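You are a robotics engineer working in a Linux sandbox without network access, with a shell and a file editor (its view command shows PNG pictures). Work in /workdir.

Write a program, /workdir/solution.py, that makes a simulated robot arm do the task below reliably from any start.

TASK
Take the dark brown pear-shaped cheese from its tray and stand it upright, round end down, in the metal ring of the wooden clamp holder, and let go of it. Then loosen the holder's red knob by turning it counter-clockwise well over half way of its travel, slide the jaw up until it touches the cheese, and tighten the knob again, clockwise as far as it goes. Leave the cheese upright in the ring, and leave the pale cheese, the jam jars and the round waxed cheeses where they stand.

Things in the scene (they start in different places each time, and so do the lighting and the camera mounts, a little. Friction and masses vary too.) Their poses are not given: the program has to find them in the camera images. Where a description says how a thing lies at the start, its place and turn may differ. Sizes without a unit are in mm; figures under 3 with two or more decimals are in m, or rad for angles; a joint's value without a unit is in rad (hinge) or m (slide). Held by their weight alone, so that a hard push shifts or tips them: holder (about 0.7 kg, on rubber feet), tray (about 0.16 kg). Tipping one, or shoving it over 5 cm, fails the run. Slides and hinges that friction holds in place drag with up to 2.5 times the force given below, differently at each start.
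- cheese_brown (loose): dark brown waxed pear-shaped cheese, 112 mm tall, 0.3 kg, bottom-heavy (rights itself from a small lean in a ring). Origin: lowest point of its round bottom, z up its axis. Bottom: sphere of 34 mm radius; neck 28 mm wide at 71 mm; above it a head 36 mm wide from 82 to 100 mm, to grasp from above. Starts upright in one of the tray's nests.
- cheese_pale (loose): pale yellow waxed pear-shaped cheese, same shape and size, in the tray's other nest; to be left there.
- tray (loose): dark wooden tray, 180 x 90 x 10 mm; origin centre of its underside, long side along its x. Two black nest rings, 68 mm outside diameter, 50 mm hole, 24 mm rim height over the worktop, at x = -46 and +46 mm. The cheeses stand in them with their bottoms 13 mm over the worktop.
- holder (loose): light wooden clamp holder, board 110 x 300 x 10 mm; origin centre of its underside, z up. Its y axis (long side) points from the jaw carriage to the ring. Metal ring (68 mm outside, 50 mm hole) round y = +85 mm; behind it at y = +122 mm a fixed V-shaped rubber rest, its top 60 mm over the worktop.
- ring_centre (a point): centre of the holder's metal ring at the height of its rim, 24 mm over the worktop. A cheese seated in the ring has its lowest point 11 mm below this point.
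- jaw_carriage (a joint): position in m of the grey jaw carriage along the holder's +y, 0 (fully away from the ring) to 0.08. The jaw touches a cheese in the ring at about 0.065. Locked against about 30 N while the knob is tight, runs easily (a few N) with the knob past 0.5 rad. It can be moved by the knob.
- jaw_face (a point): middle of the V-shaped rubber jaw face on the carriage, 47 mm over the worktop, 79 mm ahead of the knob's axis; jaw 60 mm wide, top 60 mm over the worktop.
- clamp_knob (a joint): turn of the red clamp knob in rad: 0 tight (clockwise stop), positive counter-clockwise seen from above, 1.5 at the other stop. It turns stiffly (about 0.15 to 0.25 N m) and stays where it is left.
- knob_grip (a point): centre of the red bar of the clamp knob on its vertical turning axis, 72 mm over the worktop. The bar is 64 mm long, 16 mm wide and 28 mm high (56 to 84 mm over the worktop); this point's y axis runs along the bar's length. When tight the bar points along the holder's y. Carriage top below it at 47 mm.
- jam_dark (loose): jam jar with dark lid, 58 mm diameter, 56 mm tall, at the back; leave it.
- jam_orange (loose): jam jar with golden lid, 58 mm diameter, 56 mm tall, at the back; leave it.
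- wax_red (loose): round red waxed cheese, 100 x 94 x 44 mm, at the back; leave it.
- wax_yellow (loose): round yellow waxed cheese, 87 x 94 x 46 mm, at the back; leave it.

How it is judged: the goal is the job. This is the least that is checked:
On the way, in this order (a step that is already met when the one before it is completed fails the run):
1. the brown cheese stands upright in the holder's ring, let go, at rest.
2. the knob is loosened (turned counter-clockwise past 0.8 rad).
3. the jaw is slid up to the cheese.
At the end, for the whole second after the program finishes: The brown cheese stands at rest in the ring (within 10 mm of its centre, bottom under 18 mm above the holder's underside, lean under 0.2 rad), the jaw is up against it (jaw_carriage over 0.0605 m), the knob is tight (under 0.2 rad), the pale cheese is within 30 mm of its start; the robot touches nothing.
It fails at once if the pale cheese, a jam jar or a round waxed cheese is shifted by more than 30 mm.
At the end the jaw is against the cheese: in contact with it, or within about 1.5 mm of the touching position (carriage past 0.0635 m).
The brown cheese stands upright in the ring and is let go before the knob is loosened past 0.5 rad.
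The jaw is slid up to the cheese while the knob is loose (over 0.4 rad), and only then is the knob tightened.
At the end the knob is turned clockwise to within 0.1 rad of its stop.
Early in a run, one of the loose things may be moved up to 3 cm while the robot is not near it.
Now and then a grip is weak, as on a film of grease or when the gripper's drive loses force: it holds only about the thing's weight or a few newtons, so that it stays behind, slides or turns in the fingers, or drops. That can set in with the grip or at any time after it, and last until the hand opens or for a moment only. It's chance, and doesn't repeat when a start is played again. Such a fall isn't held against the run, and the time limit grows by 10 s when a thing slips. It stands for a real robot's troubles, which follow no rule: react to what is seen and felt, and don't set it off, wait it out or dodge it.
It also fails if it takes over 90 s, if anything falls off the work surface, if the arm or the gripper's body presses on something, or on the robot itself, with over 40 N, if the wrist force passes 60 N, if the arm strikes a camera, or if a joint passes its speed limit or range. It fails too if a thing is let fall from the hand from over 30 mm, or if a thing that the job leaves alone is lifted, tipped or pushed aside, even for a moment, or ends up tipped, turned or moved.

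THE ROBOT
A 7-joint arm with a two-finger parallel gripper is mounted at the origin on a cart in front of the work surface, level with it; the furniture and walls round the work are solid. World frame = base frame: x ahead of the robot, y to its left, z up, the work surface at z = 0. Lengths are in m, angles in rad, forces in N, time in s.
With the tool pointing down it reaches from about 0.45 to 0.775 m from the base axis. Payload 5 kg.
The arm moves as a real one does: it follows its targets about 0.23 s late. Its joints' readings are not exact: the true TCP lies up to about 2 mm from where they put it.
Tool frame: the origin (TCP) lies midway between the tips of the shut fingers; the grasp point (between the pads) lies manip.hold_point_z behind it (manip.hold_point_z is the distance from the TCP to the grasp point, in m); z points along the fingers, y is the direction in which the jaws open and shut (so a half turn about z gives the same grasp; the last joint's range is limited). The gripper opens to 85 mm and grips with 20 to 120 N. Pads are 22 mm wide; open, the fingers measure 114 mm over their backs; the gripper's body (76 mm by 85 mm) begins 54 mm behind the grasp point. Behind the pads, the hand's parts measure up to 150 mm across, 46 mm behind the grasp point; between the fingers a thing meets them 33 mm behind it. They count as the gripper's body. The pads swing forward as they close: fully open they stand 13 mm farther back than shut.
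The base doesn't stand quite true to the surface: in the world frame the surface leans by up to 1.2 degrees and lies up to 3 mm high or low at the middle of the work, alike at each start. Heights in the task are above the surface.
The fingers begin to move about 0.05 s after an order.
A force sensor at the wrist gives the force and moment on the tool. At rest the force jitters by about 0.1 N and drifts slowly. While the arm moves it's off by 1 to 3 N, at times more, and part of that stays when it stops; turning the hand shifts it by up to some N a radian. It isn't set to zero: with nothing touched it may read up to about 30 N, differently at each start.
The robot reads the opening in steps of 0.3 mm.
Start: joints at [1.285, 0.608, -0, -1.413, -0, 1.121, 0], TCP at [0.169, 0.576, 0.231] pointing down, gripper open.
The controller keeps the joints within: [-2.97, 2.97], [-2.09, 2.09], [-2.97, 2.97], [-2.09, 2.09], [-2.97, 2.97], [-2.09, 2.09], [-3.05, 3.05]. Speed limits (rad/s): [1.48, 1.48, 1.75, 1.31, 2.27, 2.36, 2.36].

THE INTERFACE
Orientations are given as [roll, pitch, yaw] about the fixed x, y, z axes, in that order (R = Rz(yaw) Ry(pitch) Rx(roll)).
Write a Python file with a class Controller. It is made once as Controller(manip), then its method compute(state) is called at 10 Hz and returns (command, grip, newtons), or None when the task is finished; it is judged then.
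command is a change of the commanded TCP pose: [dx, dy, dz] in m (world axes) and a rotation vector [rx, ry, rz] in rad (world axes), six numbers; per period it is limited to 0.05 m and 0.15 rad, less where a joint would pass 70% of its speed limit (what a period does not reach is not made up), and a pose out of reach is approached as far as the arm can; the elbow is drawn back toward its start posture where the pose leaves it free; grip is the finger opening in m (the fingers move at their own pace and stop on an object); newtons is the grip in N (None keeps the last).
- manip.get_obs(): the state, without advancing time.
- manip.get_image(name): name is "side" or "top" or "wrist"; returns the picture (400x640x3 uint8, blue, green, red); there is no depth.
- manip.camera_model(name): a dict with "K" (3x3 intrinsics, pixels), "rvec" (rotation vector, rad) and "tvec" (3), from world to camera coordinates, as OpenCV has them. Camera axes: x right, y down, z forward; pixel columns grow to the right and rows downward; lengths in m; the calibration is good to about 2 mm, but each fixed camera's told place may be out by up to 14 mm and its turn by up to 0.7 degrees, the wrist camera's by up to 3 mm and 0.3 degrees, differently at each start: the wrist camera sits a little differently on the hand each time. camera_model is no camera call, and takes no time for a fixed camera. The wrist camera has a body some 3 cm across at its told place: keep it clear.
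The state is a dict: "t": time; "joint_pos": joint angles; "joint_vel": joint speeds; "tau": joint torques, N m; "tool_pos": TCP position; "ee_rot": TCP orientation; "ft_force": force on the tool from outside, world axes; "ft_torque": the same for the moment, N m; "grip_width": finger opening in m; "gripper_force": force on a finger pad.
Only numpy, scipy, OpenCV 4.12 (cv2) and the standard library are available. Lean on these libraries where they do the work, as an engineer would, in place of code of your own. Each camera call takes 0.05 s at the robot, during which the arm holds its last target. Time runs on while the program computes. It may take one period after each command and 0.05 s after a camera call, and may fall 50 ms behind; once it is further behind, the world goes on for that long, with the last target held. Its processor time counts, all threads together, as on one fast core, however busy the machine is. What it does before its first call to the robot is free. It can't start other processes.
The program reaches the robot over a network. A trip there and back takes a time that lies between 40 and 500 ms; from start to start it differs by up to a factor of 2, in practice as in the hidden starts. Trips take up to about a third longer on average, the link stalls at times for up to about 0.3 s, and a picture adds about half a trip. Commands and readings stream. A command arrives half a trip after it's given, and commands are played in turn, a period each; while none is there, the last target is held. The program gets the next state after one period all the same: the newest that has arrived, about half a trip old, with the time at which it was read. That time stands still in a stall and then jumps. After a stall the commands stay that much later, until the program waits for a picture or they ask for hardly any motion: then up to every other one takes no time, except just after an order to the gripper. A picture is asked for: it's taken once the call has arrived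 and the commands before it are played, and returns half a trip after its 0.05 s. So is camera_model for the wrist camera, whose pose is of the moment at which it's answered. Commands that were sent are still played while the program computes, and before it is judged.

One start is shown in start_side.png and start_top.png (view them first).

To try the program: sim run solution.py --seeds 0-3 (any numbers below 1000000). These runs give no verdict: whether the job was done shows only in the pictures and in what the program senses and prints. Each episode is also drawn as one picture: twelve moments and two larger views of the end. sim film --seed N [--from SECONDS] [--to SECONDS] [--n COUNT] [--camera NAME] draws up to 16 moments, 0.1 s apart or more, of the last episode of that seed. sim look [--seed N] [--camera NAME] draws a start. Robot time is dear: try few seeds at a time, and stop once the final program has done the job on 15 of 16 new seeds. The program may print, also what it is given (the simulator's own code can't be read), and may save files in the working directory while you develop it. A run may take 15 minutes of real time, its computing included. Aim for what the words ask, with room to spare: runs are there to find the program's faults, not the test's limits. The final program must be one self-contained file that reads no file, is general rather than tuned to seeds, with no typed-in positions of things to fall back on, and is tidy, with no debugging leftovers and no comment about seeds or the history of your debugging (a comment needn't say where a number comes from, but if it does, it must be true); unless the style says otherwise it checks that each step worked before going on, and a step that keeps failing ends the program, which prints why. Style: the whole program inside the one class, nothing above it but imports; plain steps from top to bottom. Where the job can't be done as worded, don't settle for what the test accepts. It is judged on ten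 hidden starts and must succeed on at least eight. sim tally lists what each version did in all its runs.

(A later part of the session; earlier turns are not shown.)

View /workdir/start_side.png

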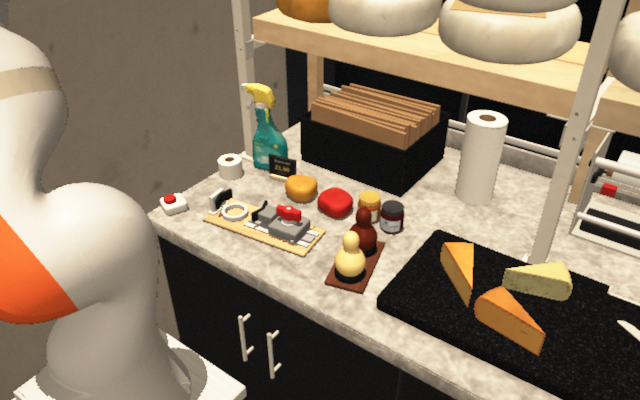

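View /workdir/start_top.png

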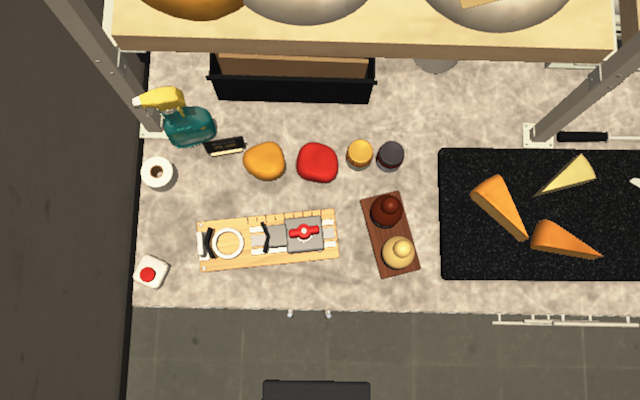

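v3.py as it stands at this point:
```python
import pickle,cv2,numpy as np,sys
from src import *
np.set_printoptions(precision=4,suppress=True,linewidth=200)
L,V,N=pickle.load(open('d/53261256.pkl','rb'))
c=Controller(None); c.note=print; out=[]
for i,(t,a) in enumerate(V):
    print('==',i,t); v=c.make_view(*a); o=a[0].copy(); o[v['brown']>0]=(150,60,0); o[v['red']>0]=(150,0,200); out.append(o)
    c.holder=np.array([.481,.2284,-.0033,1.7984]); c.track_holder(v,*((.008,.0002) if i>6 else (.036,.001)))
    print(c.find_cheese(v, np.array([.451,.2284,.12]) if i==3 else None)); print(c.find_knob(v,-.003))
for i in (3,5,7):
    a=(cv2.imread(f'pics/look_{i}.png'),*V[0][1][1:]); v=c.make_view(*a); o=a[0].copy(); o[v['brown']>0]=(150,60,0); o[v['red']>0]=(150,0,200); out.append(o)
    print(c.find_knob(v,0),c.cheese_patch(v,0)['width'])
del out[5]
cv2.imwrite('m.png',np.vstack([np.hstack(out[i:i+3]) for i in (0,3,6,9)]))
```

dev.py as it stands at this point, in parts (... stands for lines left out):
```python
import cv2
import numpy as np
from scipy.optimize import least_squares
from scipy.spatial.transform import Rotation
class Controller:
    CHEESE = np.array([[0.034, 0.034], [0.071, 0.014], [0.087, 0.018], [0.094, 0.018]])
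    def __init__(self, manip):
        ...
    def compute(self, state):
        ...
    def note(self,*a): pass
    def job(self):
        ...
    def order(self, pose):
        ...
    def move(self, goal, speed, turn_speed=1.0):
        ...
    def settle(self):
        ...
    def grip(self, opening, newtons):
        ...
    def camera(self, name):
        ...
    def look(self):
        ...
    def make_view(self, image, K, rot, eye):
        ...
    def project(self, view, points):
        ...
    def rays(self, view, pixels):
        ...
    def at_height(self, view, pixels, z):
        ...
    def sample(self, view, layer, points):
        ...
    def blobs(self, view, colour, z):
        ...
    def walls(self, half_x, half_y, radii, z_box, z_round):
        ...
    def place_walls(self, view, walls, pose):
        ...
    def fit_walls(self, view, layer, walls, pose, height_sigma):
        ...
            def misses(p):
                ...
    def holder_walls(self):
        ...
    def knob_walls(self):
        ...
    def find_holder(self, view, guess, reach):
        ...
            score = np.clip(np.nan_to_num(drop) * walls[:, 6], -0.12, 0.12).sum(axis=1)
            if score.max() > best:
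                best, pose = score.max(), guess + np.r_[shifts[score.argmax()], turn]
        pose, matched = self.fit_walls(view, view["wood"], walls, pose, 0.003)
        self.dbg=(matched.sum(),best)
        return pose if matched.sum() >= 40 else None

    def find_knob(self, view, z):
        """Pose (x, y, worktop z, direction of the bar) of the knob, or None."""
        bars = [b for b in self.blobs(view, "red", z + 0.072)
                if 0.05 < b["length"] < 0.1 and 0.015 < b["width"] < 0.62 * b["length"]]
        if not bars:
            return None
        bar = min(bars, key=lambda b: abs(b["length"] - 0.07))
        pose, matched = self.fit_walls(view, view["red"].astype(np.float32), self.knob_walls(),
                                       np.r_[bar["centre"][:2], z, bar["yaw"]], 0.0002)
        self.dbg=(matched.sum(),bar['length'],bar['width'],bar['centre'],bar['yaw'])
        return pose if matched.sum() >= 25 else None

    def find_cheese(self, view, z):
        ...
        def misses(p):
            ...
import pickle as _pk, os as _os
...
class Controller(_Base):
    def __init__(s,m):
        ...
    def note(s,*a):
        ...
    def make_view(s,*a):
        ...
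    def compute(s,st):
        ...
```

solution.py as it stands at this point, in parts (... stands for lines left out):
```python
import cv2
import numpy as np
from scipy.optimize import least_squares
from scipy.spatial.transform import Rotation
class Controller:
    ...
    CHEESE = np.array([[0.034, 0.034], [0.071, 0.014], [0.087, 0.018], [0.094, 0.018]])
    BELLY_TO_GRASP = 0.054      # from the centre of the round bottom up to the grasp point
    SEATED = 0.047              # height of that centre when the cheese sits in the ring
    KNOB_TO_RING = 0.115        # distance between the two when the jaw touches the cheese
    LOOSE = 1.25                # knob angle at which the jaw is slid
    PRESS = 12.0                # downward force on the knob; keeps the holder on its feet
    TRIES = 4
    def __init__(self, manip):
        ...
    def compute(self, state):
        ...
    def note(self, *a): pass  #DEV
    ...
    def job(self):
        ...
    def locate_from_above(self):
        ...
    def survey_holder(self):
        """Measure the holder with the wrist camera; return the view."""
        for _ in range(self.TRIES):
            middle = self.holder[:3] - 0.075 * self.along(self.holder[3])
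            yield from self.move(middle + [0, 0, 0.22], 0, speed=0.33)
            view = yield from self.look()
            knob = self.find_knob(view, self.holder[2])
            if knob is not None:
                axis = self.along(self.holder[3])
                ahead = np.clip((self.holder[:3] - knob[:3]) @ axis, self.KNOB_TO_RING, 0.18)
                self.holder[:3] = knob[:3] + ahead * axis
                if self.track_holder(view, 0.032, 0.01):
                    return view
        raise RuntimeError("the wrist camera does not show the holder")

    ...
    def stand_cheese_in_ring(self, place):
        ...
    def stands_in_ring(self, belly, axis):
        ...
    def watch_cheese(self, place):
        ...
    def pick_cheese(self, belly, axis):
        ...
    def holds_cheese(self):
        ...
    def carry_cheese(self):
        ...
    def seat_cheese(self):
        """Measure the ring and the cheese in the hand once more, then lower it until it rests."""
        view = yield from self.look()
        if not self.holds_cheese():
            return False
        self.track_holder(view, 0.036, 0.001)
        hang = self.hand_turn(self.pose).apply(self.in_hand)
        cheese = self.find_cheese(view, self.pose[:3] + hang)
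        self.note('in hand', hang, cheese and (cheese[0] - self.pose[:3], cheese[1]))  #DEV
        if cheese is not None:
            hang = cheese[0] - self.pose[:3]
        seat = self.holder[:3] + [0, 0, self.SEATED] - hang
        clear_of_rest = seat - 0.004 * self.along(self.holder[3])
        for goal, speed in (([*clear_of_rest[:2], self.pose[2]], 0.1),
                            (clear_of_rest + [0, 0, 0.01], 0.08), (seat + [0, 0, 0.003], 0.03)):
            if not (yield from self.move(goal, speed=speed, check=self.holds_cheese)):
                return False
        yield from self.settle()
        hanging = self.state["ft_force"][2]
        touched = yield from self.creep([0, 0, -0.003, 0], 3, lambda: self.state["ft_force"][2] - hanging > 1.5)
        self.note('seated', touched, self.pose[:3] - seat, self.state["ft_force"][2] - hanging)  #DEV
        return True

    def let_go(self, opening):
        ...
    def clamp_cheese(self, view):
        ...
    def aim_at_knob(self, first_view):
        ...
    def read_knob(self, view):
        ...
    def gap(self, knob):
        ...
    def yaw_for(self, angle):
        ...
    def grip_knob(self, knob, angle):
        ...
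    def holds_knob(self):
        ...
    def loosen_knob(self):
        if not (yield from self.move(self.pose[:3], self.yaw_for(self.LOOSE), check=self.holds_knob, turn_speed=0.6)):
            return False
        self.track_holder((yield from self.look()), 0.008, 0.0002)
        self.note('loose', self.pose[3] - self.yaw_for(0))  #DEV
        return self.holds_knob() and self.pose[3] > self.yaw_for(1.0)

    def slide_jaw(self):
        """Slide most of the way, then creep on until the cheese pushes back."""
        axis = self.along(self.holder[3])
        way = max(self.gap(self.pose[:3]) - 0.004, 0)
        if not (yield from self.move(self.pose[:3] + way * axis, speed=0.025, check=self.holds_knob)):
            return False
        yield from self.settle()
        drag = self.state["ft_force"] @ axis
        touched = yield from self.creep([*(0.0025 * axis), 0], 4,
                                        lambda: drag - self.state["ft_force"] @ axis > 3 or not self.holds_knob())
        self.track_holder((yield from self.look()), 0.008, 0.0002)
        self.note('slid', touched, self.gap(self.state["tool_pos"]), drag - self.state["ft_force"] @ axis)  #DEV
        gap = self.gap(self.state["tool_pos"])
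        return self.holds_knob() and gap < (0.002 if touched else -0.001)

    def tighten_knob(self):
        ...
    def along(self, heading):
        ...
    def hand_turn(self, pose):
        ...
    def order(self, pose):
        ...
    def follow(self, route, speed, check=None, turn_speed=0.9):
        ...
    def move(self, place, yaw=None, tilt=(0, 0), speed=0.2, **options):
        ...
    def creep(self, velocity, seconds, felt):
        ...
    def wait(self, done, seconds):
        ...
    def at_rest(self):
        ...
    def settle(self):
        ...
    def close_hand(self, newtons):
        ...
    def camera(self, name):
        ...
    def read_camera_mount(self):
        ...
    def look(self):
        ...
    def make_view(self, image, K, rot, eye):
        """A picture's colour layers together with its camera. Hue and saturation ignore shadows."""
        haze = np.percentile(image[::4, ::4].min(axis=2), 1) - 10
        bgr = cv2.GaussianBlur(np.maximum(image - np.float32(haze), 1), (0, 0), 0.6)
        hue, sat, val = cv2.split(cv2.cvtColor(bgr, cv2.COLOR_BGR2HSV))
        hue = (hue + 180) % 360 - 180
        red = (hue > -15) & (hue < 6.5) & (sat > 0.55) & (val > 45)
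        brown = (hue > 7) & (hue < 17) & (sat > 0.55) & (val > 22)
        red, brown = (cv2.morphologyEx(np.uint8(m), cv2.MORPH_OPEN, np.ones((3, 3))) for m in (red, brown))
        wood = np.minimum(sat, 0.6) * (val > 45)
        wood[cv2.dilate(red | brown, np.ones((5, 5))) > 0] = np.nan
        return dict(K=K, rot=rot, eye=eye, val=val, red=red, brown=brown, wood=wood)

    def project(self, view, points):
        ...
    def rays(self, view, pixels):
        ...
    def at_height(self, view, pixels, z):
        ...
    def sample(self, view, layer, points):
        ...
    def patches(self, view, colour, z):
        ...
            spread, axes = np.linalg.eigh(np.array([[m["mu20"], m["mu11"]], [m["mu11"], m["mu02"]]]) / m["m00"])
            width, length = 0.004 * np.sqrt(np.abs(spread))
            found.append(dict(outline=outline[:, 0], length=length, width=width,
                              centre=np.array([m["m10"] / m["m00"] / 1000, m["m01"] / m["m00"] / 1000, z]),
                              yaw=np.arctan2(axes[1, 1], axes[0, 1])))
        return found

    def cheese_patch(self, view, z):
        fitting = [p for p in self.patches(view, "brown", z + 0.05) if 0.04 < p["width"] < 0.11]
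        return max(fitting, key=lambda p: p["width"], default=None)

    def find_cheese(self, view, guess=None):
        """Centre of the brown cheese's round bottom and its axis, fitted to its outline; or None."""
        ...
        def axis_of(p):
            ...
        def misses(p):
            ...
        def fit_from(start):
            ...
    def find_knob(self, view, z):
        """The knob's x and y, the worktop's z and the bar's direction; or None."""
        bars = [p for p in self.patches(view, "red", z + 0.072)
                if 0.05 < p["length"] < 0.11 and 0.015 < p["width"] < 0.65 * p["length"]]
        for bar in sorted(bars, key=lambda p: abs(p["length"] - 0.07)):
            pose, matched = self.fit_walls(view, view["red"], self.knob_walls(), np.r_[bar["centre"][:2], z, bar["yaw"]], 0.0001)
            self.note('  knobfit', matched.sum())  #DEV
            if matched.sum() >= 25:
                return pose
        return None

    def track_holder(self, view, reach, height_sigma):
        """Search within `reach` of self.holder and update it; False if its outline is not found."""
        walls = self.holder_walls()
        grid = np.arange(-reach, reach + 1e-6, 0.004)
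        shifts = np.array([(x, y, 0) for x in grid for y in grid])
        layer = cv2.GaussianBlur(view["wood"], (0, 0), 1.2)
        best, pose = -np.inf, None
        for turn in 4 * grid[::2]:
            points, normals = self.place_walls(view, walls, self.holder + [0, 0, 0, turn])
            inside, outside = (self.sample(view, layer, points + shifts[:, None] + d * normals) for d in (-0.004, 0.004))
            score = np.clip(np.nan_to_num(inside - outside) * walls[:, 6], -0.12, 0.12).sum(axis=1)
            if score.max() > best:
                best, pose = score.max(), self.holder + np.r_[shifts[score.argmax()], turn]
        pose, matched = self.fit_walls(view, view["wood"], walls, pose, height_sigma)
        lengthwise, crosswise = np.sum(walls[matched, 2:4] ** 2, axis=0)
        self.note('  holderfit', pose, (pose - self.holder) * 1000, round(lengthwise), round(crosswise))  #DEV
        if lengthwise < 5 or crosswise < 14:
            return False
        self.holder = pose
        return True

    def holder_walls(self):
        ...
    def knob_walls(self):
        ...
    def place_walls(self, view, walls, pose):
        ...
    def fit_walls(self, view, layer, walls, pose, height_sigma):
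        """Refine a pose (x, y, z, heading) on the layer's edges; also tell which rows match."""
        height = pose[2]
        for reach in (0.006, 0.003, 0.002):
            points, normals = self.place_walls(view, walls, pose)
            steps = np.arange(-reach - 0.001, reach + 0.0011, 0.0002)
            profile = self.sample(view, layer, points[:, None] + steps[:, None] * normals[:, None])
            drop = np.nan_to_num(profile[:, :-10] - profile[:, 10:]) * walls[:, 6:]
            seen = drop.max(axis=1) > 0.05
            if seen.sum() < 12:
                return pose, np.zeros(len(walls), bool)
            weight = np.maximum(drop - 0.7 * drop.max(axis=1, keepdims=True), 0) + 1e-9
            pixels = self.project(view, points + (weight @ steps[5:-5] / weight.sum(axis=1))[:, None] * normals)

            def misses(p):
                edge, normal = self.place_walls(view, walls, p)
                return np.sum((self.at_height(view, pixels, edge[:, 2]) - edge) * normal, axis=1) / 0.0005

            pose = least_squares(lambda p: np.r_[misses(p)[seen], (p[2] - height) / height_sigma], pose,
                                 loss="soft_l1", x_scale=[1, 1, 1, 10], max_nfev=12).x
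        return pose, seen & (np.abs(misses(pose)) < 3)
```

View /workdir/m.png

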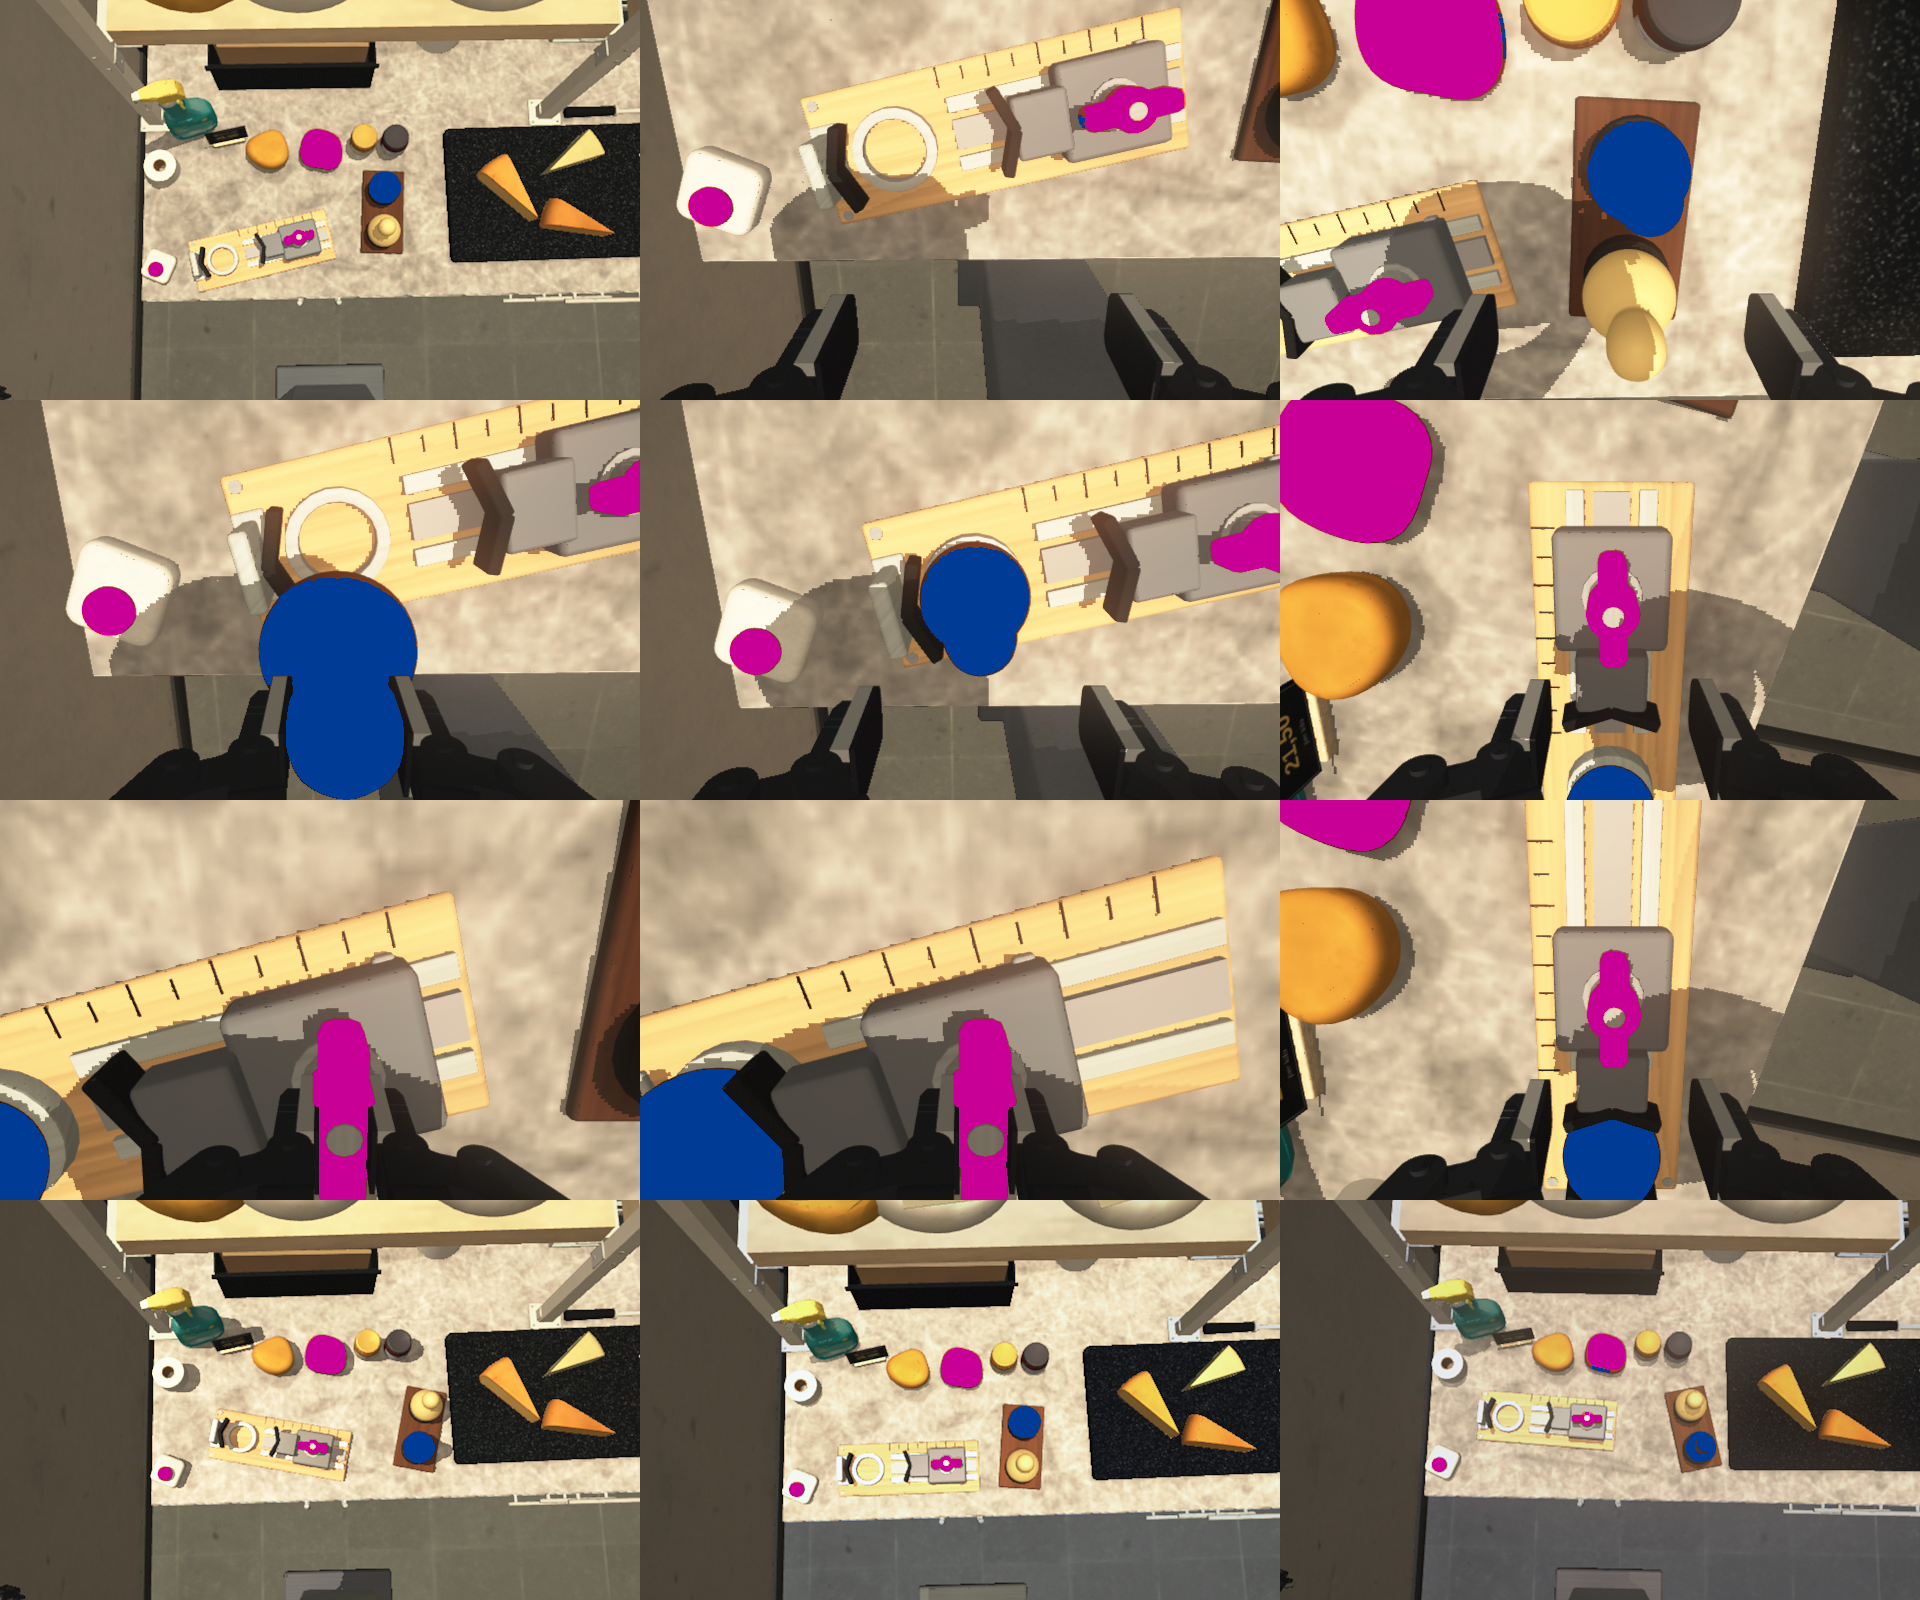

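```bash
cd /workdir; cat > v4.py <<'E'
import pickle,cv2,numpy as np,sys
np.set_printoptions(precision=2,suppress=True,linewidth=200)
L,V,N=pickle.load(open('d/53261256.pkl','rb'))
D,_=pickle.load(open('d/p1.pkl','rb'))
def wb(im,p):
    f=im.astype(np.float32); s=f[::4,::4].reshape(-1,3); hi=s.max(1); lo=s.min(1)
    g=s[(hi<250)&(hi>110)&(lo>0.62*hi)]
    r=np.median(g/g.max(1,keepdims=True),0)**p
    h=cv2.cvtColor(cv2.GaussianBlur(f/r,(0,0),.6),cv2.COLOR_BGR2HSV); h[...,0]=(h[...,0]+180)%360-180
    return h,r
ims=[(V[3][1][0],[(350,175),(350,180),(350,200),(320,240),(340,350),(485,130),(272,130),(620,95),(560,100)]),(V[2][1][0],[(370,122),(395,140),(360,160),(370,200),(310,110),(405,110),(300,300),(222,40),(90,300)]),(V[1][1][0],[(441,119),(470,112),(535,100),(615,100)]),(D[8][1],[(340,250),(300,200),(330,160),(270,150),(395,200)]),(cv2.imread('pics/look_7.png'),[(420,245),(422,250),(412,222),(430,265),(298,218),(325,150),(325,167)]),(cv2.imread('pics/look_5.png'),[(384,222),(384,245),(298,263)])]
for im,pts in ims:
    H=[wb(im,p) for p in (0,.6,1)]; print(H[2][1], np.percentile(im.min(2),1))
    for x,y in pts: print('  ',x,y,im[y,x],*[h[0][y,x,:2] for h in H])
E
python3 v4.py
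```

```text
[0.75 0.9  1.  ] 10.0
   350 175 [ 36  58 111] [17.97  0.68] [17.09  0.62] [16.02  0.57]
   350 180 [ 36  57 116] [16.15  0.69] [15.08  0.63] [13.87  0.58]
   350 200 [ 30  50 119] [13.6   0.75] [12.75  0.7 ] [11.84  0.66]
   320 240 [14 25 66] [12.4   0.79] [11.82  0.75] [11.19  0.72]
   340 350 [14 25 68] [11.47  0.8 ] [10.8   0.76] [10.11  0.73]
   485 130 [42 55 76] [23.09  0.45] [20.    0.35] [15.18  0.26]
   272 130 [55 72 99] [23.21  0.45] [20.11  0.34] [15.23  0.26]
   620 95 [ 47  55 229] [2.58 0.8 ] [0.83 0.76] [-0.74  0.73]
   560 100 [142 160 174] [33.97  0.18] [14.95  0.03] [-134.57    0.09]
[0.79 0.93 1.  ] 19.0
   370 122 [40 53 89] [16.34  0.52] [12.97  0.45] [9.42 0.4 ]
   395 140 [ 42  59 123] [12.73  0.66] [10.83  0.61] [9.06 0.57]
   360 160 [ 31  49 128] [11.29  0.76] [10.23  0.72] [9.28 0.7 ]
   370 200 [ 43  69 167] [12.57  0.74] [11.46  0.7 ] [10.45  0.67]
   310 110 [ 65  97 154] [21.35  0.58] [19.72  0.51] [17.99  0.46]
   405 110 [ 62  89 142] [20.38  0.56] [18.43  0.5 ] [16.39  0.45]
   300 300 [26 41 68] [21.16  0.61] [19.89  0.55] [18.58  0.51]
   222 40 [ 40  53 153] [7.01 0.74] [5.34 0.7 ] [3.88 0.67]
   90 300 [ 30  34 189] [1.48 0.84] [0.31 0.81] [-0.64  0.8 ]
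[0.75 0.9  1.  ] 17.0
   441 119 [ 44  56 134] [7.56 0.67] [4.75 0.61] [1.96 0.56]
   470 112 [ 71  84 253] [4.25 0.72] [1.71 0.67] [-0.69  0.63]
   535 100 [ 69  84 252] [4.79 0.72] [2.38 0.67] [0.1  0.63]
   615 100 [ 43  63 101] [20.7   0.58] [19.14  0.5 ] [17.16  0.43]
[0.82 0.94 1.  ] 13.0
   340 250 [21 31 73] [11.54  0.72] [10.41  0.68] [9.43 0.66]
   300 200 [13 24 65] [13.17  0.8 ] [12.74  0.77] [12.35  0.75]
   330 160 [18 32 88] [12.03  0.8 ] [11.52  0.77] [11.07  0.75]
   270 150 [ 47  75 129] [20.44  0.64] [19.61  0.59] [18.8   0.56]
   395 200 [24 37 61] [21.36  0.6 ] [20.38  0.55] [19.4   0.51]
[0.78 0.9  1.  ] 25.0
   420 245 [ 41  58 112] [14.19  0.63] [12.84  0.57] [11.43  0.52]
   422 250 [39 53 90] [15.78  0.56] [13.91  0.49] [11.83  0.43]
   412 222 [44 54 67] [26.38  0.37] [24.87  0.27] [21.94  0.2 ]
   430 265 [ 60  91 143] [22.14  0.58] [21.78  0.51] [21.17  0.46]
   298 218 [ 75  89 230] [5.33 0.68] [3.14 0.63] [1.11 0.59]
   325 150 [ 61  76 230] [5.32 0.74] [3.8 0.7] [2.44 0.66]
   325 167 [ 58  73 214] [5.77 0.73] [4.2  0.68] [2.77 0.65]
[0.78 0.94 1.  ] 12.0
   384 222 [ 19  37 101] [13.28  0.82] [12.65  0.79] [12.07  0.77]
   384 245 [ 54  88 150] [21.09  0.64] [19.68  0.58] [18.25  0.54]
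   298 263 [ 64  75 242] [3.84 0.73] [1.5  0.69] [-0.53  0.67]
```

```bash
cd /workdir; python3 - <<'E'
s=open('src.py').read()
a=s.index('        haze = np'); b=s.index('        red, brown = (cv2')
s=s[:a]+'''        bgr = cv2.GaussianBlur(np.float32(image), (0, 0), 0.6)
        _, raw_sat, val = cv2.split(cv2.cvtColor(bgr, cv2.COLOR_BGR2HSV))
        # Balancing on the pale worktop keeps glossy highlights from shifting the hue.
        pale = bgr[::4, ::4][((val > 100) & (val < 250) & (raw_sat < 0.38))[::4, ::4]]
        light = np.median(pale / pale.max(axis=1, keepdims=True), axis=0) ** 0.85
        hue, sat, _ = cv2.split(cv2.cvtColor(bgr / light, cv2.COLOR_BGR2HSV))
        hue = (hue + 180) % 360 - 180
        red = (hue > -15) & (hue < 6) & (sat > 0.45) & (val > 45)
        brown = (hue > 6) & (hue < np.where(sat > 0.64, 17, 15.5)) & (sat > 0.4) & (val > 22)
'''+s[b:]
s=s.replace("np.minimum(sat, 0.6)","np.minimum(raw_sat, 0.6)")
s=s.replace("height_sigma","height_slack").replace("        height = pose[2]\n","        slack = np.array([np.inf, np.inf, height_slack, np.inf])\n        bounds = pose - slack, pose + slack\n")
s=s.replace('''lambda p: np.r_[misses(p)[seen], (p[2] - height) / height_slack], pose,
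                                 loss="soft_l1", x_scale=[1, 1, 1, 10], max_nfev=12).x''','''lambda p: misses(p)[seen], pose, bounds=bounds, method="dogbox",
                                 loss="soft_l1", x_scale=[1, 1, 1, 10], max_nfev=15).x''')
s=s.replace("0.036, 0.001)","0.036)").replace(", 0.008, 0.0002)",", 0.008)").replace("def track_holder(self, view, reach, height_slack)","def track_holder(self, view, reach, height_slack=1e-5)").replace('bar["yaw"]], 0.0001)','bar["yaw"]], 1e-5)').replace("0.032, 0.01)","0.032, 0.012)")
open('src.py','w').write(s)
E
sed -i 's/(.008,.0002) if i>6 else (.036,.001)/(.008,) if i>6 else (.036,.012 if i in (1,5) else 1e-5)/' v3.py; python3 v3.py
```

View /workdir/m.png

```text
== 0 0.0
  holderfit [ 0.4524  0.2536 -0.0033  1.7923] [-28.6037  25.1655   0.01    -6.0952] 57 92
  cheesefit [0.814  2.0237]
(array([ 0.6052, -0.0972, -0.0165]), array([-0.0088, -0.129 ,  0.9916]))
  knobfit 44
[ 0.489   0.0883 -0.003   1.8139]
== 1 3.9167
  holderfit [ 0.4809  0.2285 -0.003   1.7992] [-0.1041  0.1425  0.302   0.7793] 53 86
None
  knobfit 46
[ 0.5193  0.0634 -0.003   1.8181]
== 2 7.1083
  holderfit [ 0.4795  0.2304 -0.0033  1.7986] [-1.5071  1.9572 -0.01    0.157 ] 20 25
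  cheesefit [0.3606 0.5918]
(array([ 0.6024, -0.1069,  0.0435]), array([ 0.0028, -0.0167,  0.9999]))
  knobfit 46
[ 0.5187  0.0647 -0.003   1.8222]
== 3 14.0833
  holderfit [ 0.4816  0.2273 -0.0033  1.7996] [ 0.6156 -1.1421  0.01    1.1792] 34 56
  cheesefit [0.7015 2.7028]
(array([0.4531, 0.2303, 0.1247]), array([ 0.0064, -0.0043,  1.    ]))
None
== 4 21.525
  holderfit [ 0.4809  0.2276 -0.0033  1.8005] [-0.0668 -0.8217 -0.01    2.1251] 9 53
  cheesefit [0.5871 1.2936]
(array([0.4776, 0.2268, 0.0393]), array([-0.0176, -0.0196,  0.9997]))
None
== 5 23.4
  holderfit [ 0.481   0.2287 -0.0015  1.8012] [0.0487 0.335  1.7754 2.816 ] 27 60
  cheesefit [0.4705 1.0634]
(array([0.4806, 0.2294, 0.045 ]), array([-0.0314, -0.0009,  0.9995]))
  knobfit 46
[ 0.5196  0.0634 -0.003   1.8214]
== 6 26.875
  holderfit [ 0.484   0.228  -0.0033  1.7979] [ 2.9686 -0.4303  0.01   -0.5165] 20 47
None
  knobfit 46
[ 0.522   0.0631 -0.003   1.8148]
== 7 35.25
  holderfit [ 0.4813  0.228  -0.0033  1.7978] [ 0.276  -0.3741  0.01   -0.6063] 22 30
None
  knobfit 43
[ 0.5202  0.0632 -0.003   3.1061]
== 8 43.625
  holderfit [ 0.4804  0.2302 -0.0033  1.802 ] [-0.6195  1.7935  0.01    3.6218] 22 42
  cheesefit [ 3.9415 11.6422]
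None
  knobfit 43
[ 0.5074  0.1185 -0.003   3.1085]
== 9 52.4917
  holderfit [ 0.4856  0.221  -0.0033  1.798 ] [ 4.5581 -7.3805  0.01   -0.4285] 4 54
  cheesefit [ 1.3304 11.5391]
(array([0.4821, 0.2364, 0.0416]), array([-0.1046,  0.5829,  0.8058]))
  knobfit 46
[ 0.5094  0.118  -0.003   1.7941]
  knobfit 42
[ 0.4689  0.0608 -0.      1.4161] 0.06370365905776293
  knobfit 44
[ 0.4356  0.0744 -0.      1.6208] 0.06471193608424711
  knobfit 37
[ 0.5265  0.0714 -0.      1.5525] 0.059415571524551125
```

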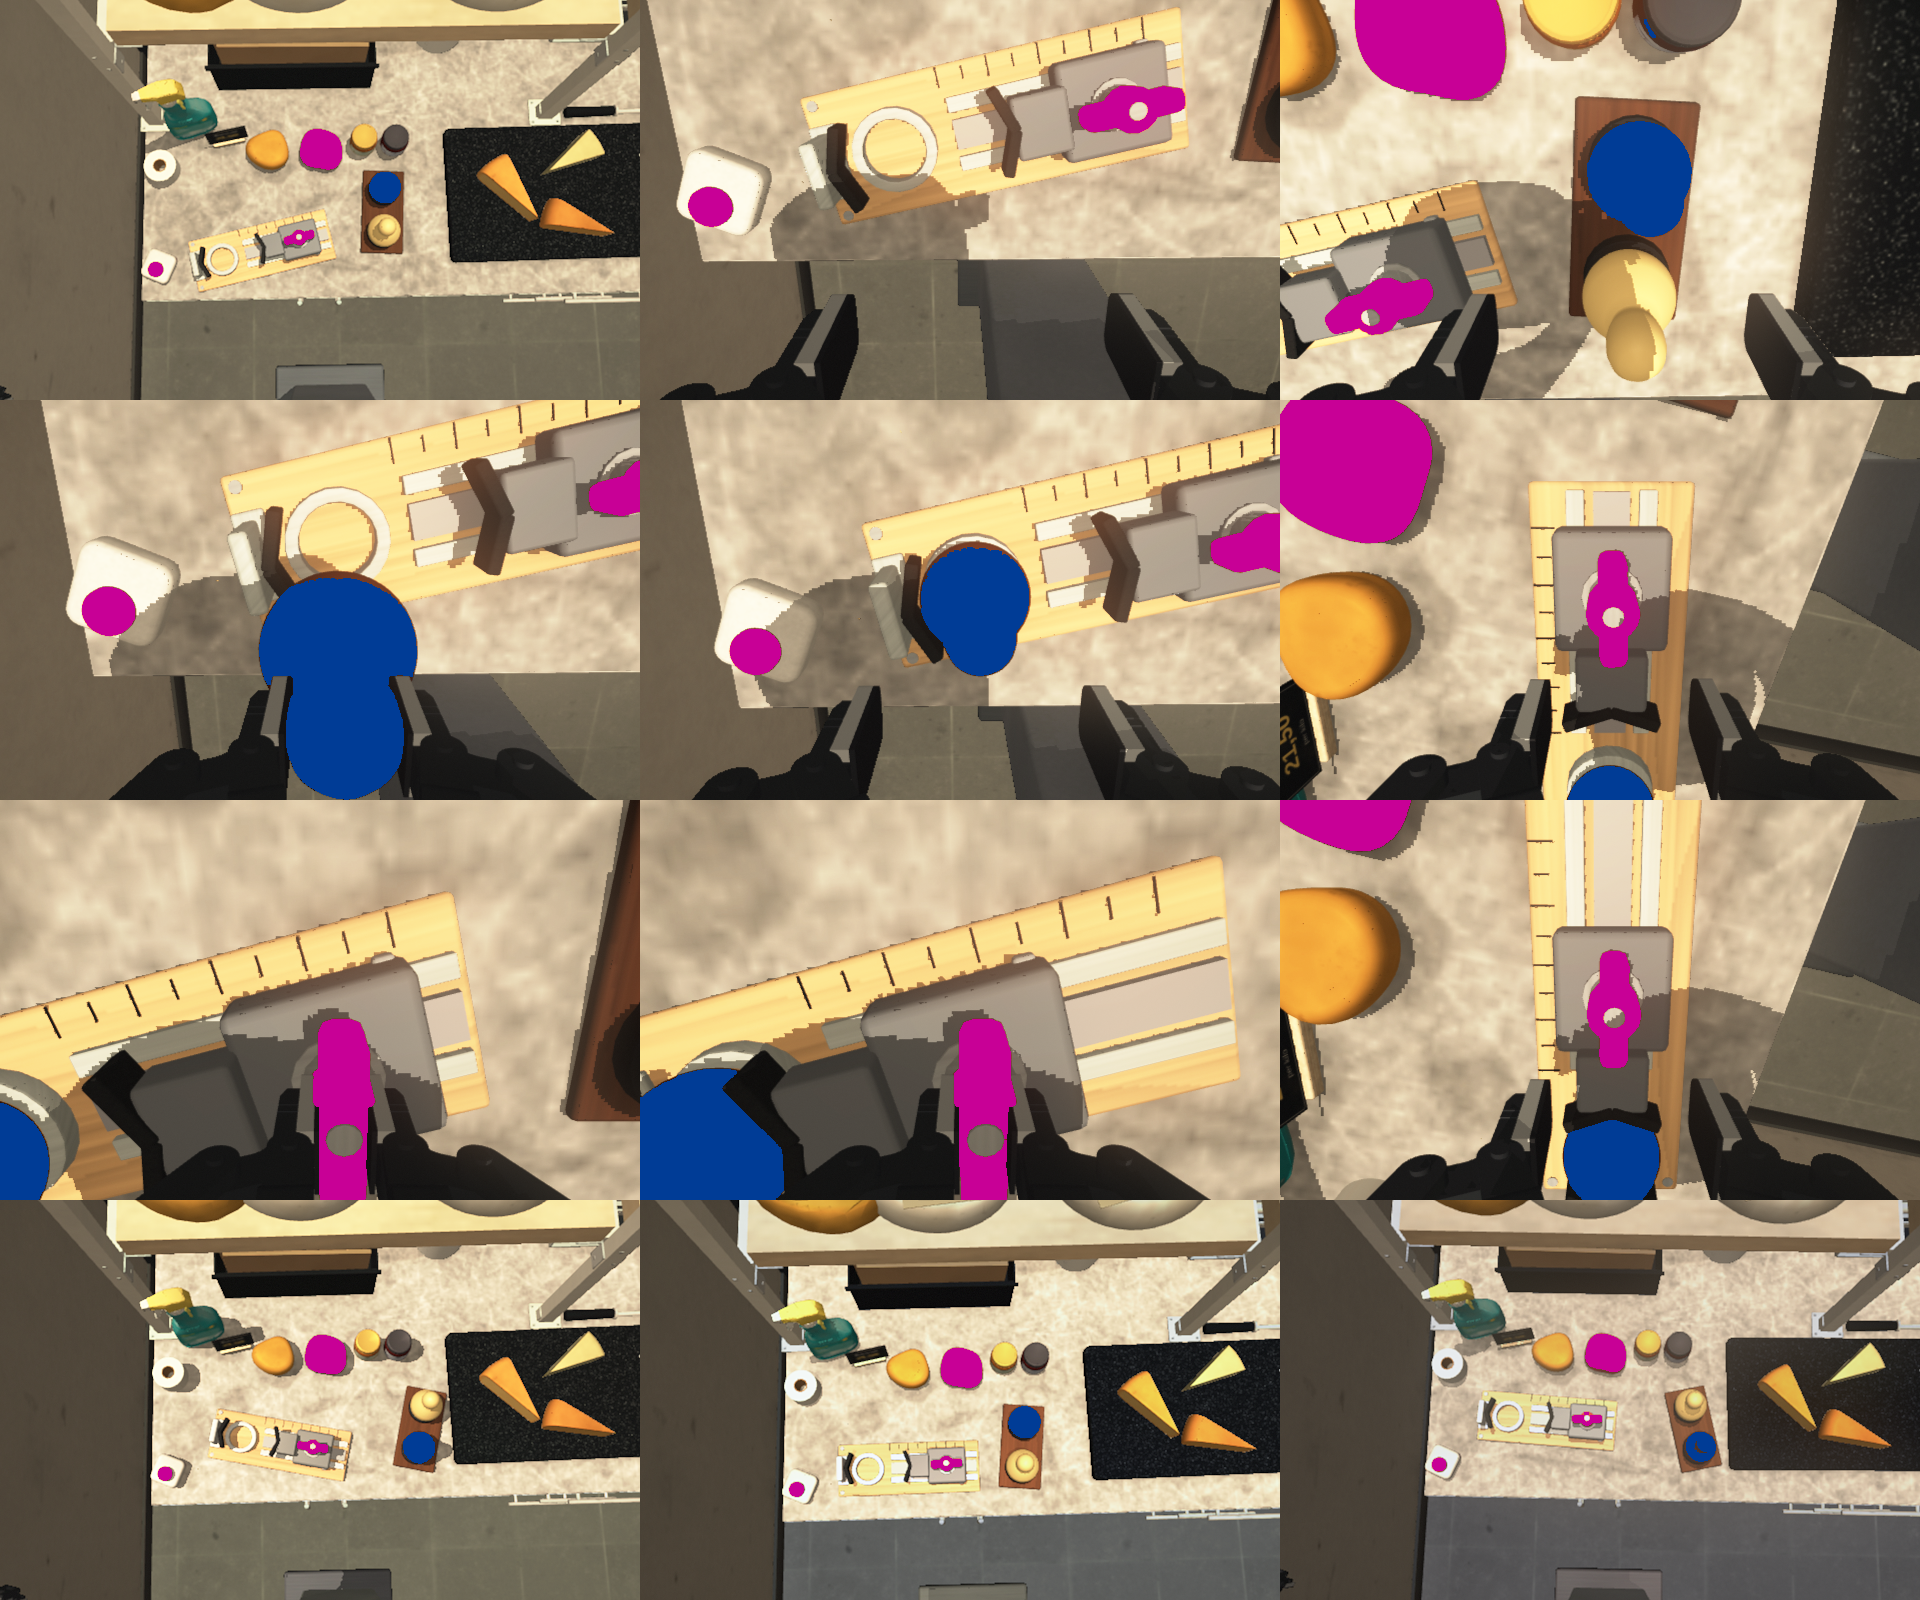

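```bash
cd /workdir; python3 - <<'E'
s=open('src.py').read()
s=s.replace('''        red, brown = (cv2.morphologyEx(np.uint8(m), cv2.MORPH_OPEN, np.ones((3, 3))) for m in (red, brown))
''','''        # The wider range takes in the cheese's glossy rim, but also the tray.
        brownish = brown | (hue > 6) & (hue < 21) & (sat > 0.48) & (val > 22)
        red, brown, brownish = (cv2.morphologyEx(np.uint8(mask), cv2.MORPH_OPEN, np.ones((3, 3)))
                                for mask in (red, brown, brownish))
''').replace("brown=brown, wood","brown=brown, brownish=brownish, wood").replace("dilate(red | brown,","dilate(red | brownish,")
a=s.index('    def cheese_patch'); b=s.index('    def find_knob')
s=s[:a]+'''    def cheese_patch(self, view, z, colour="brown"):
        fitting = [p for p in self.patches(view, colour, z + 0.05) if 0.04 < p["width"] < 0.11]
        return max(fitting, key=lambda p: p["width"], default=None)

    def find_cheese(self, view, guess=None):
        """Centre of the brown cheese's round bottom and its axis, fitted to its outline; or None."""
        z = self.holder[2] if guess is None else guess[2] - 0.04
        patch, wider = self.cheese_patch(view, z), self.cheese_patch(view, z, "brownish")
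        if patch is None:
            return None
        outlines = [p["outline"] for p in (patch, wider) if p and p["length"] < 1.15 * patch["length"]]
        belly = patch["centre"] if guess is None else guess
        fits = [self.fit_cheese(view, outline, belly, [0, 0]) for outline in outlines]
        miss, centre, axis = min(fits, key=lambda fit: fit[0])
        if miss > 0.0007 or axis[2] < 0.95:
            fits += [self.fit_cheese(view, outlines[0], belly, self.along(a)[:2]) for a in np.arange(4) * np.pi / 2]
            miss, centre, axis = min(fits, key=lambda fit: fit[0])
        self.note('  cheesefit', np.array([f[0] for f in fits]) * 1000)  #DEV
        return (centre, axis) if miss < 0.0012 else None

    def fit_cheese(self, view, outline, belly, tilt):
        """Make the sight lines through the outline graze the cheese: (typical miss, centre, axis)."""
        rays = self.rays(view, outline[::3])
        heights, radii = self.CHEESE.T

        def axis_of(p):
            return Rotation.from_rotvec([p[3], p[4], 0]).apply([0, 0, 1])

        def misses(p):
            centres = p[:3] + np.outer(heights - heights[0], axis_of(p)) - view["eye"]
            gaps = np.linalg.norm(np.cross(rays[:, None], centres), axis=2) - radii
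            return gaps.min(axis=1) + 0.0003

        p = np.r_[belly, tilt]
        for loss in ("soft_l1", "cauchy"):
            p = least_squares(lambda p: misses(p) / 0.0005, p, loss=loss, x_scale=[1, 1, 1, 20, 20], max_nfev=25).x
        return np.minimum(np.abs(misses(p)), 0.003).mean(), p[:3], axis_of(p)

'''+s[b:]
open('src.py','w').write(s)
E
python3 v3.py | grep -A1 -E "==|cheesefit" | grep -v -E "holder|--"
cat src.py wrap.py > dev.py; sim run dev.py --seeds 2-4
```

```text
== 0 0.0
  cheesefit [0.5873]
(array([ 0.6045, -0.0969, -0.0124]), array([0., 0., 1.]))
== 1 3.9167
== 2 7.1083
  cheesefit [0.1981]
(array([ 0.6024, -0.1069,  0.0435]), array([ 0.0028, -0.0167,  0.9999]))
== 3 14.0833
  cheesefit [0.815  0.6229]
(array([0.4541, 0.2302, 0.1241]), array([-0.0213, -0.0044,  0.9998]))
== 4 21.525
  cheesefit [0.4194 0.175 ]
(array([0.4806, 0.2269, 0.0438]), array([-0.0268, -0.0187,  0.9995]))
== 5 23.4
  cheesefit [0.5598 0.531 ]
(array([0.4807, 0.2291, 0.0455]), array([-0.0269, -0.0039,  0.9996]))
== 6 26.875
== 7 35.25
== 8 43.625
  cheesefit [2.09   2.0914 1.821  2.039  2.0341 1.9853]
None
== 9 52.4917
  cheesefit [1.4898 1.4415 1.4898 1.9536 1.4898 1.4898]
None
seed 2: ran (52.95 s, 0.37 s of it while the program computed)
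  peaks (forces smoothed over 0.04 s; joint_speed as a share of its limit): {'wrist_N': 29.73, 'joint_speed': 0.46}
  printed:
    0.0   knobfit 43
    3.2 retake
    4.1 retake
    4.6 retake
    4.6   knobfit 46
    4.6   holderfit [ 0.5283  0.2219 -0.0038  1.3666] [  3.9935  -4.9069  -3.8198 -40.2159] 68 92
    6.9 retake
    7.4 retake
    7.9 retake
    7.9   cheesefit [0.2729]
    7.9 watch (array([ 0.4784, -0.1683,  0.0422]), array([ 0.0033, -0.0147,  0.9999]))
    9.2 retake
    9.6   cheesefit [0.2283]
    9.6 watch (array([ 0.4786, -0.1683,  0.0419]), array([ 0.001 , -0.015 ,  0.9999]))
    9.6 stands? [-0.0497 -0.3902 -0.0013] [ 0.001  -0.015   0.9999]
    13.1 lifted 2.608189524113989 0.034314000000000004 40.002997666597366
    17.0   holderfit [ 0.5283  0.2212 -0.0038  1.3668] [-0.0157 -0.7014 -0.01    0.2231] 21 60
    17.0   cheesefit [0.6482 0.6138]
    17.0 in hand [-0.0001  0.0008 -0.0353] (array([-0.0005,  0.0005, -0.0377]), array([-0.0255, -0.0256,  0.9993]))
    19.8 seated True [0.     0.     0.0006] 2.4518017937786247
    22.4   knobfit 46
    22.4   holderfit [ 0.5284  0.2219 -0.003   1.3673] [-0.2659  0.8026  0.8098  0.5134] 41 64
    22.4   cheesefit [0.2486 0.2165]
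    22.4 stands? [-0.0004 -0.     -0.001 ] [-0.0039 -0.0152  0.9999]
    22.4   knobfit 46
    22.4 knob [ 0.4965  0.0645 -0.003   1.4079] 0.0406353026877726 0.04563138785507061
    25.6 retake
    26.1 retake
    26.6 retake
    26.6   knobfit 46
    26.6 knob [ 0.4982  0.0678 -0.003   1.4082] 0.04084265606751303 0.0420631830797288
    26.6 offset [-0.0023  0.0009  0.    ]
    26.6   knobfit 46
    26.6 knob [ 0.4987  0.0654 -0.003   1.4082] 0.04084250824615787 0.045631386890275724
    33.7 retake
    34.2 retake
    34.6 retake
    34.6   holderfit [ 0.5312  0.2236 -0.003   1.3719] [0.5306 0.7664 0.01   4.5987] 28 34
    34.6 loose 1.2454012959033078
    40.5   holderfit [ 0.531   0.224  -0.003   1.3729] [-0.165   0.3887 -0.01    0.9719] 23 42
    40.5 slid True 0.0009896142816801512 6.443074914685006
    46.1 tight True -0.01999999999999935 0.20257271886342376
    50.5 retake
    51.0 retake
    51.5 retake
    51.5   knobfit 46
    51.5   holderfit [ 0.5308  0.223  -0.0034  1.3689] [-0.3566 -0.9729 -0.3379 -3.9908] 37 62
    51.5   knobfit 46
    51.5 knob [ 0.5083  0.1101 -0.0034  1.3718] 0.002913032957521766 0.00011928450355902509
    51.5   cheesefit [0.2782 0.2969]
    51.5 stands? [-0.0003  0.0011 -0.0011] [-0.0058 -0.0157  0.9999]
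    Done: the cheese is clamped upright in the ring.
    log 50997088
seed 3: ran (55.5 s, 0.37 s of it while the program computed)
  peaks (forces smoothed over 0.04 s; joint_speed as a share of its limit): {'wrist_N': 27.39, 'joint_speed': 0.47}
  printed:
    0.0   knobfit 38
    3.5 retake
    4.1 retake
    4.7 retake
    4.7   knobfit 46
    4.7   holderfit [ 0.582   0.2445 -0.002   1.3331] [ 10.9227  -2.4339  -1.9925 -74.0075] 68 92
    7.3 retake
    7.8   cheesefit [0.232]
    7.8 watch (array([ 0.5663, -0.1957,  0.0428]), array([-0.0098, -0.0141,  0.9999]))
    9.2 retake
    9.7   cheesefit [0.1878]
    9.7 watch (array([ 0.5666, -0.1959,  0.0434]), array([-0.0071, -0.0192,  0.9998]))
    9.7 stands? [-0.0154 -0.4403 -0.0016] [-0.0071 -0.0192  0.9998]
    13.6 lifted 3.834106890196158 0.034314000000000004 40.118933755438775
    17.8   holderfit [ 0.5842  0.2524 -0.002   1.3337] [ 2.1956  7.9799 -0.01    0.6115] 7 49
    17.8   cheesefit [0.6552 0.6326]
    17.8 in hand [ 0.0004  0.001  -0.0353] (array([ 0.    ,  0.0006, -0.0379]), array([-0.0249, -0.0234,  0.9994]))
    20.7 seated True [0.     0.     0.0015] 1.9570904618190914
    23.6   knobfit 46
    23.6   holderfit [ 0.5822  0.2515 -0.0019  1.3379] [-1.6663 -0.9652  0.1258  4.1398] 37 64
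    23.6   cheesefit [0.2623 0.221 ]
    23.6 stands? [-0.0001 -0.0003 -0.    ] [ 0.0081 -0.0051  1.    ]
    23.6   knobfit 46
    23.6 knob [ 0.5449  0.0914 -0.0019  1.4194] 0.08158568899739227 0.04944009786620644
    26.9 retake
    27.5 retake
    28.1 retake
    28.1   knobfit 46
    28.1 knob [ 0.5448  0.0916 -0.0019  1.4076] 0.06969738825918714 0.04930092496932091
    28.1 offset [0.     0.0002 0.    ]
    28.1   knobfit 46
    28.1 knob [ 0.5449  0.0915 -0.0019  1.4076] 0.06969726826316158 0.04944009868073497
    35.3 retake
    36.0 retake
    36.5   holderfit [ 0.5829  0.2518 -0.0019  1.3369] [ 0.7421  0.0914  0.01   -0.9369] 20 30
    36.5 loose 1.2509369322730672
    42.4   holderfit [ 0.5827  0.252  -0.0019  1.3392] [-0.2067  0.1996 -0.01    2.2752] 23 43
    42.4 slid True 0.00047682820817385174 8.869941631704684
    48.2 tight True -0.0224999999999993 0.21131692719108852
    52.7 retake
    53.3 retake
    54.0 retake
    54.0   knobfit 46
    54.0   holderfit [ 0.5824  0.2521 -0.0018  1.3369] [-0.3475  0.0684  0.1425 -2.3177] 37 63
    54.0   knobfit 46
    54.0 knob [ 0.5562  0.1392 -0.0018  1.336 ] -0.0008515727926123873 0.0008338010418298264
    54.0   cheesefit [0.3311 0.2784]
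    54.0 stands? [ 0.      0.0004 -0.0003] [0.0093 0.0037 1.    ]
    Done: the cheese is clamped upright in the ring.
    log 64265090
seed 4: ran (67.58 s, 0.77 s of it while the program computed)
  peaks (forces smoothed over 0.04 s; joint_speed as a share of its limit): {'wrist_N': 11.61, 'joint_speed': 0.44}
  printed:
    0.0   knobfit 43
    3.1 retake
    3.6 retake
    4.1 retake
    4.1   knobfit 46
    4.1   holderfit [ 0.4973  0.2182 -0.0066  1.5875] [  1.5457 -14.9983  -6.5547 -15.0991] 66 89
    6.3 retake
    6.8 retake
    7.3 retake
    7.3   cheesefit [0.1994]
    7.3 watch (array([ 0.5674, -0.105 ,  0.039 ]), array([-0.002 , -0.0182,  0.9998]))
    8.6 retake
    9.1   cheesefit [0.1972]
    9.1 watch (array([ 0.5679, -0.1052,  0.0403]), array([-0.0056, -0.015 ,  0.9999]))
    9.1 stands? [ 0.0705 -0.3234 -0.0001] [-0.0056 -0.015   0.9999]
    12.9 lifted 2.4668539287744657 0.03458 40.00378393102437
    16.6   holderfit [ 0.4975  0.2175 -0.0066  1.59  ] [ 0.1445 -0.6615 -0.01    2.5727] 18 56
    16.6   cheesefit [0.7968 0.7419 0.8457 2.1414 0.9811 0.7968]
    16.6 in hand [ 0.0003  0.0008 -0.0353] (array([-0.0001,  0.0002, -0.0377]), array([-0.0263, -0.0163,  0.9995]))
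    19.2 seated True [0.     0.     0.0015] 1.6562554454459288
    21.8   knobfit 46
    21.8   holderfit [ 0.4972  0.2187 -0.005   1.5879] [ 0.2452  1.2156  1.613  -2.1505] 42 60
    21.8   cheesefit [0.2608 0.1913]
    21.8 stands? [-0.0009 -0.0002 -0.0023] [-0.0054 -0.015   0.9999]
    21.8   knobfit 46
    21.8 knob [ 0.5007  0.0509 -0.005   1.6257] 0.037817780909050525 0.05281739681908941
    24.7 retake
    25.2 retake
    25.7 retake
    25.7   knobfit 46
    25.7 knob [ 0.4998  0.0501 -0.005   1.6219] 0.03404885048700668 0.053660968047019045
    25.7 offset [ 0.0009 -0.      0.    ]
    25.7   knobfit 46
    25.7 knob [ 0.4998  0.0509 -0.005   1.6219] 0.034048874547558006 0.05281739680022275
    33.5 retake
    34.0 retake
    34.5 retake
    34.5   knobfit 46
    34.5   holderfit [ 0.4964  0.2187 -0.0053  1.5865] [-0.4042 -0.0248 -0.344  -1.3386] 43 60
    34.5   knobfit 46
    34.5 knob [ 0.4996  0.0508 -0.0053  1.6204] 0.033841965922102535 0.05291836474709703
    34.5   cheesefit [0.2441 0.2122]
    34.5 stands? [-0.0009 -0.0001 -0.0019] [-0.0032 -0.0147  0.9999]
    Not clamped yet (knob 0.03 rad, gap 52.9 mm); gripping again.
    44.0 retake
    44.5 retake
    45.0 retake
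    45.0   knobfit 46
    45.0   holderfit [ 0.4963  0.2187 -0.0052  1.5859] [-0.3319 -0.0099  0.107  -0.6223] 43 60
    45.0   knobfit 46
    45.0 knob [ 0.4993  0.0508 -0.0052  1.6267] 0.04080760416242901 0.05291007780817823
    45.0   cheesefit [0.2847 0.214 ]
    45.0 stands? [-0.0008 -0.0001 -0.0024] [-0.0069 -0.0159  0.9998]
    Not clamped yet (knob 0.04 rad, gap 52.9 mm); gripping again.
    54.5 retake
    55.0 retake
    55.6 retake
    55.6   knobfit 46
    55.6   holderfit [ 0.4962  0.2187 -0.0053  1.5845] [-0.2114 -0.0063 -0.0602 -1.41  ] 42 61
    55.6   knobfit 46
    55.6 knob [ 0.4989  0.0508 -0.0053  1.6263] 0.04174633124269467 0.0528807522600835
    55.6   cheesefit [0.2674 0.2065]
    55.6 stands? [-0.0008 -0.0001 -0.0017] [-0.0042 -0.0156  0.9999]
    Not clamped yet (knob 0.04 rad, gap 52.9 mm); gripping again.
    65.0 retake
    65.6 retake
    66.1 retake
    66.1   knobfit 46
    66.1   holderfit [ 0.4961  0.2187 -0.0052  1.5828] [-0.1502  0.0142  0.0871 -1.6727] 42 60
    66.1   knobfit 46
    66.1 knob [ 0.4986  0.0509 -0.0052  1.6202] 0.037413919071815904 0.05287608099698067
    66.1   cheesefit [0.3056 0.2099]
    66.1 stands? [-0.0008 -0.0002 -0.002 ] [-0.0069 -0.0165  0.9998]
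    Not clamped yet (knob 0.04 rad, gap 52.9 mm); gripping again.
    Stopped: could not clamp the cheese
    log 30653548
seed 2 drawn, picture: /workdir/pics/film_6_2.png
seed 3 drawn, picture: /workdir/pics/film_6_3.png
seed 4 drawn, picture: /workdir/pics/film_6_4.png
3 run
```

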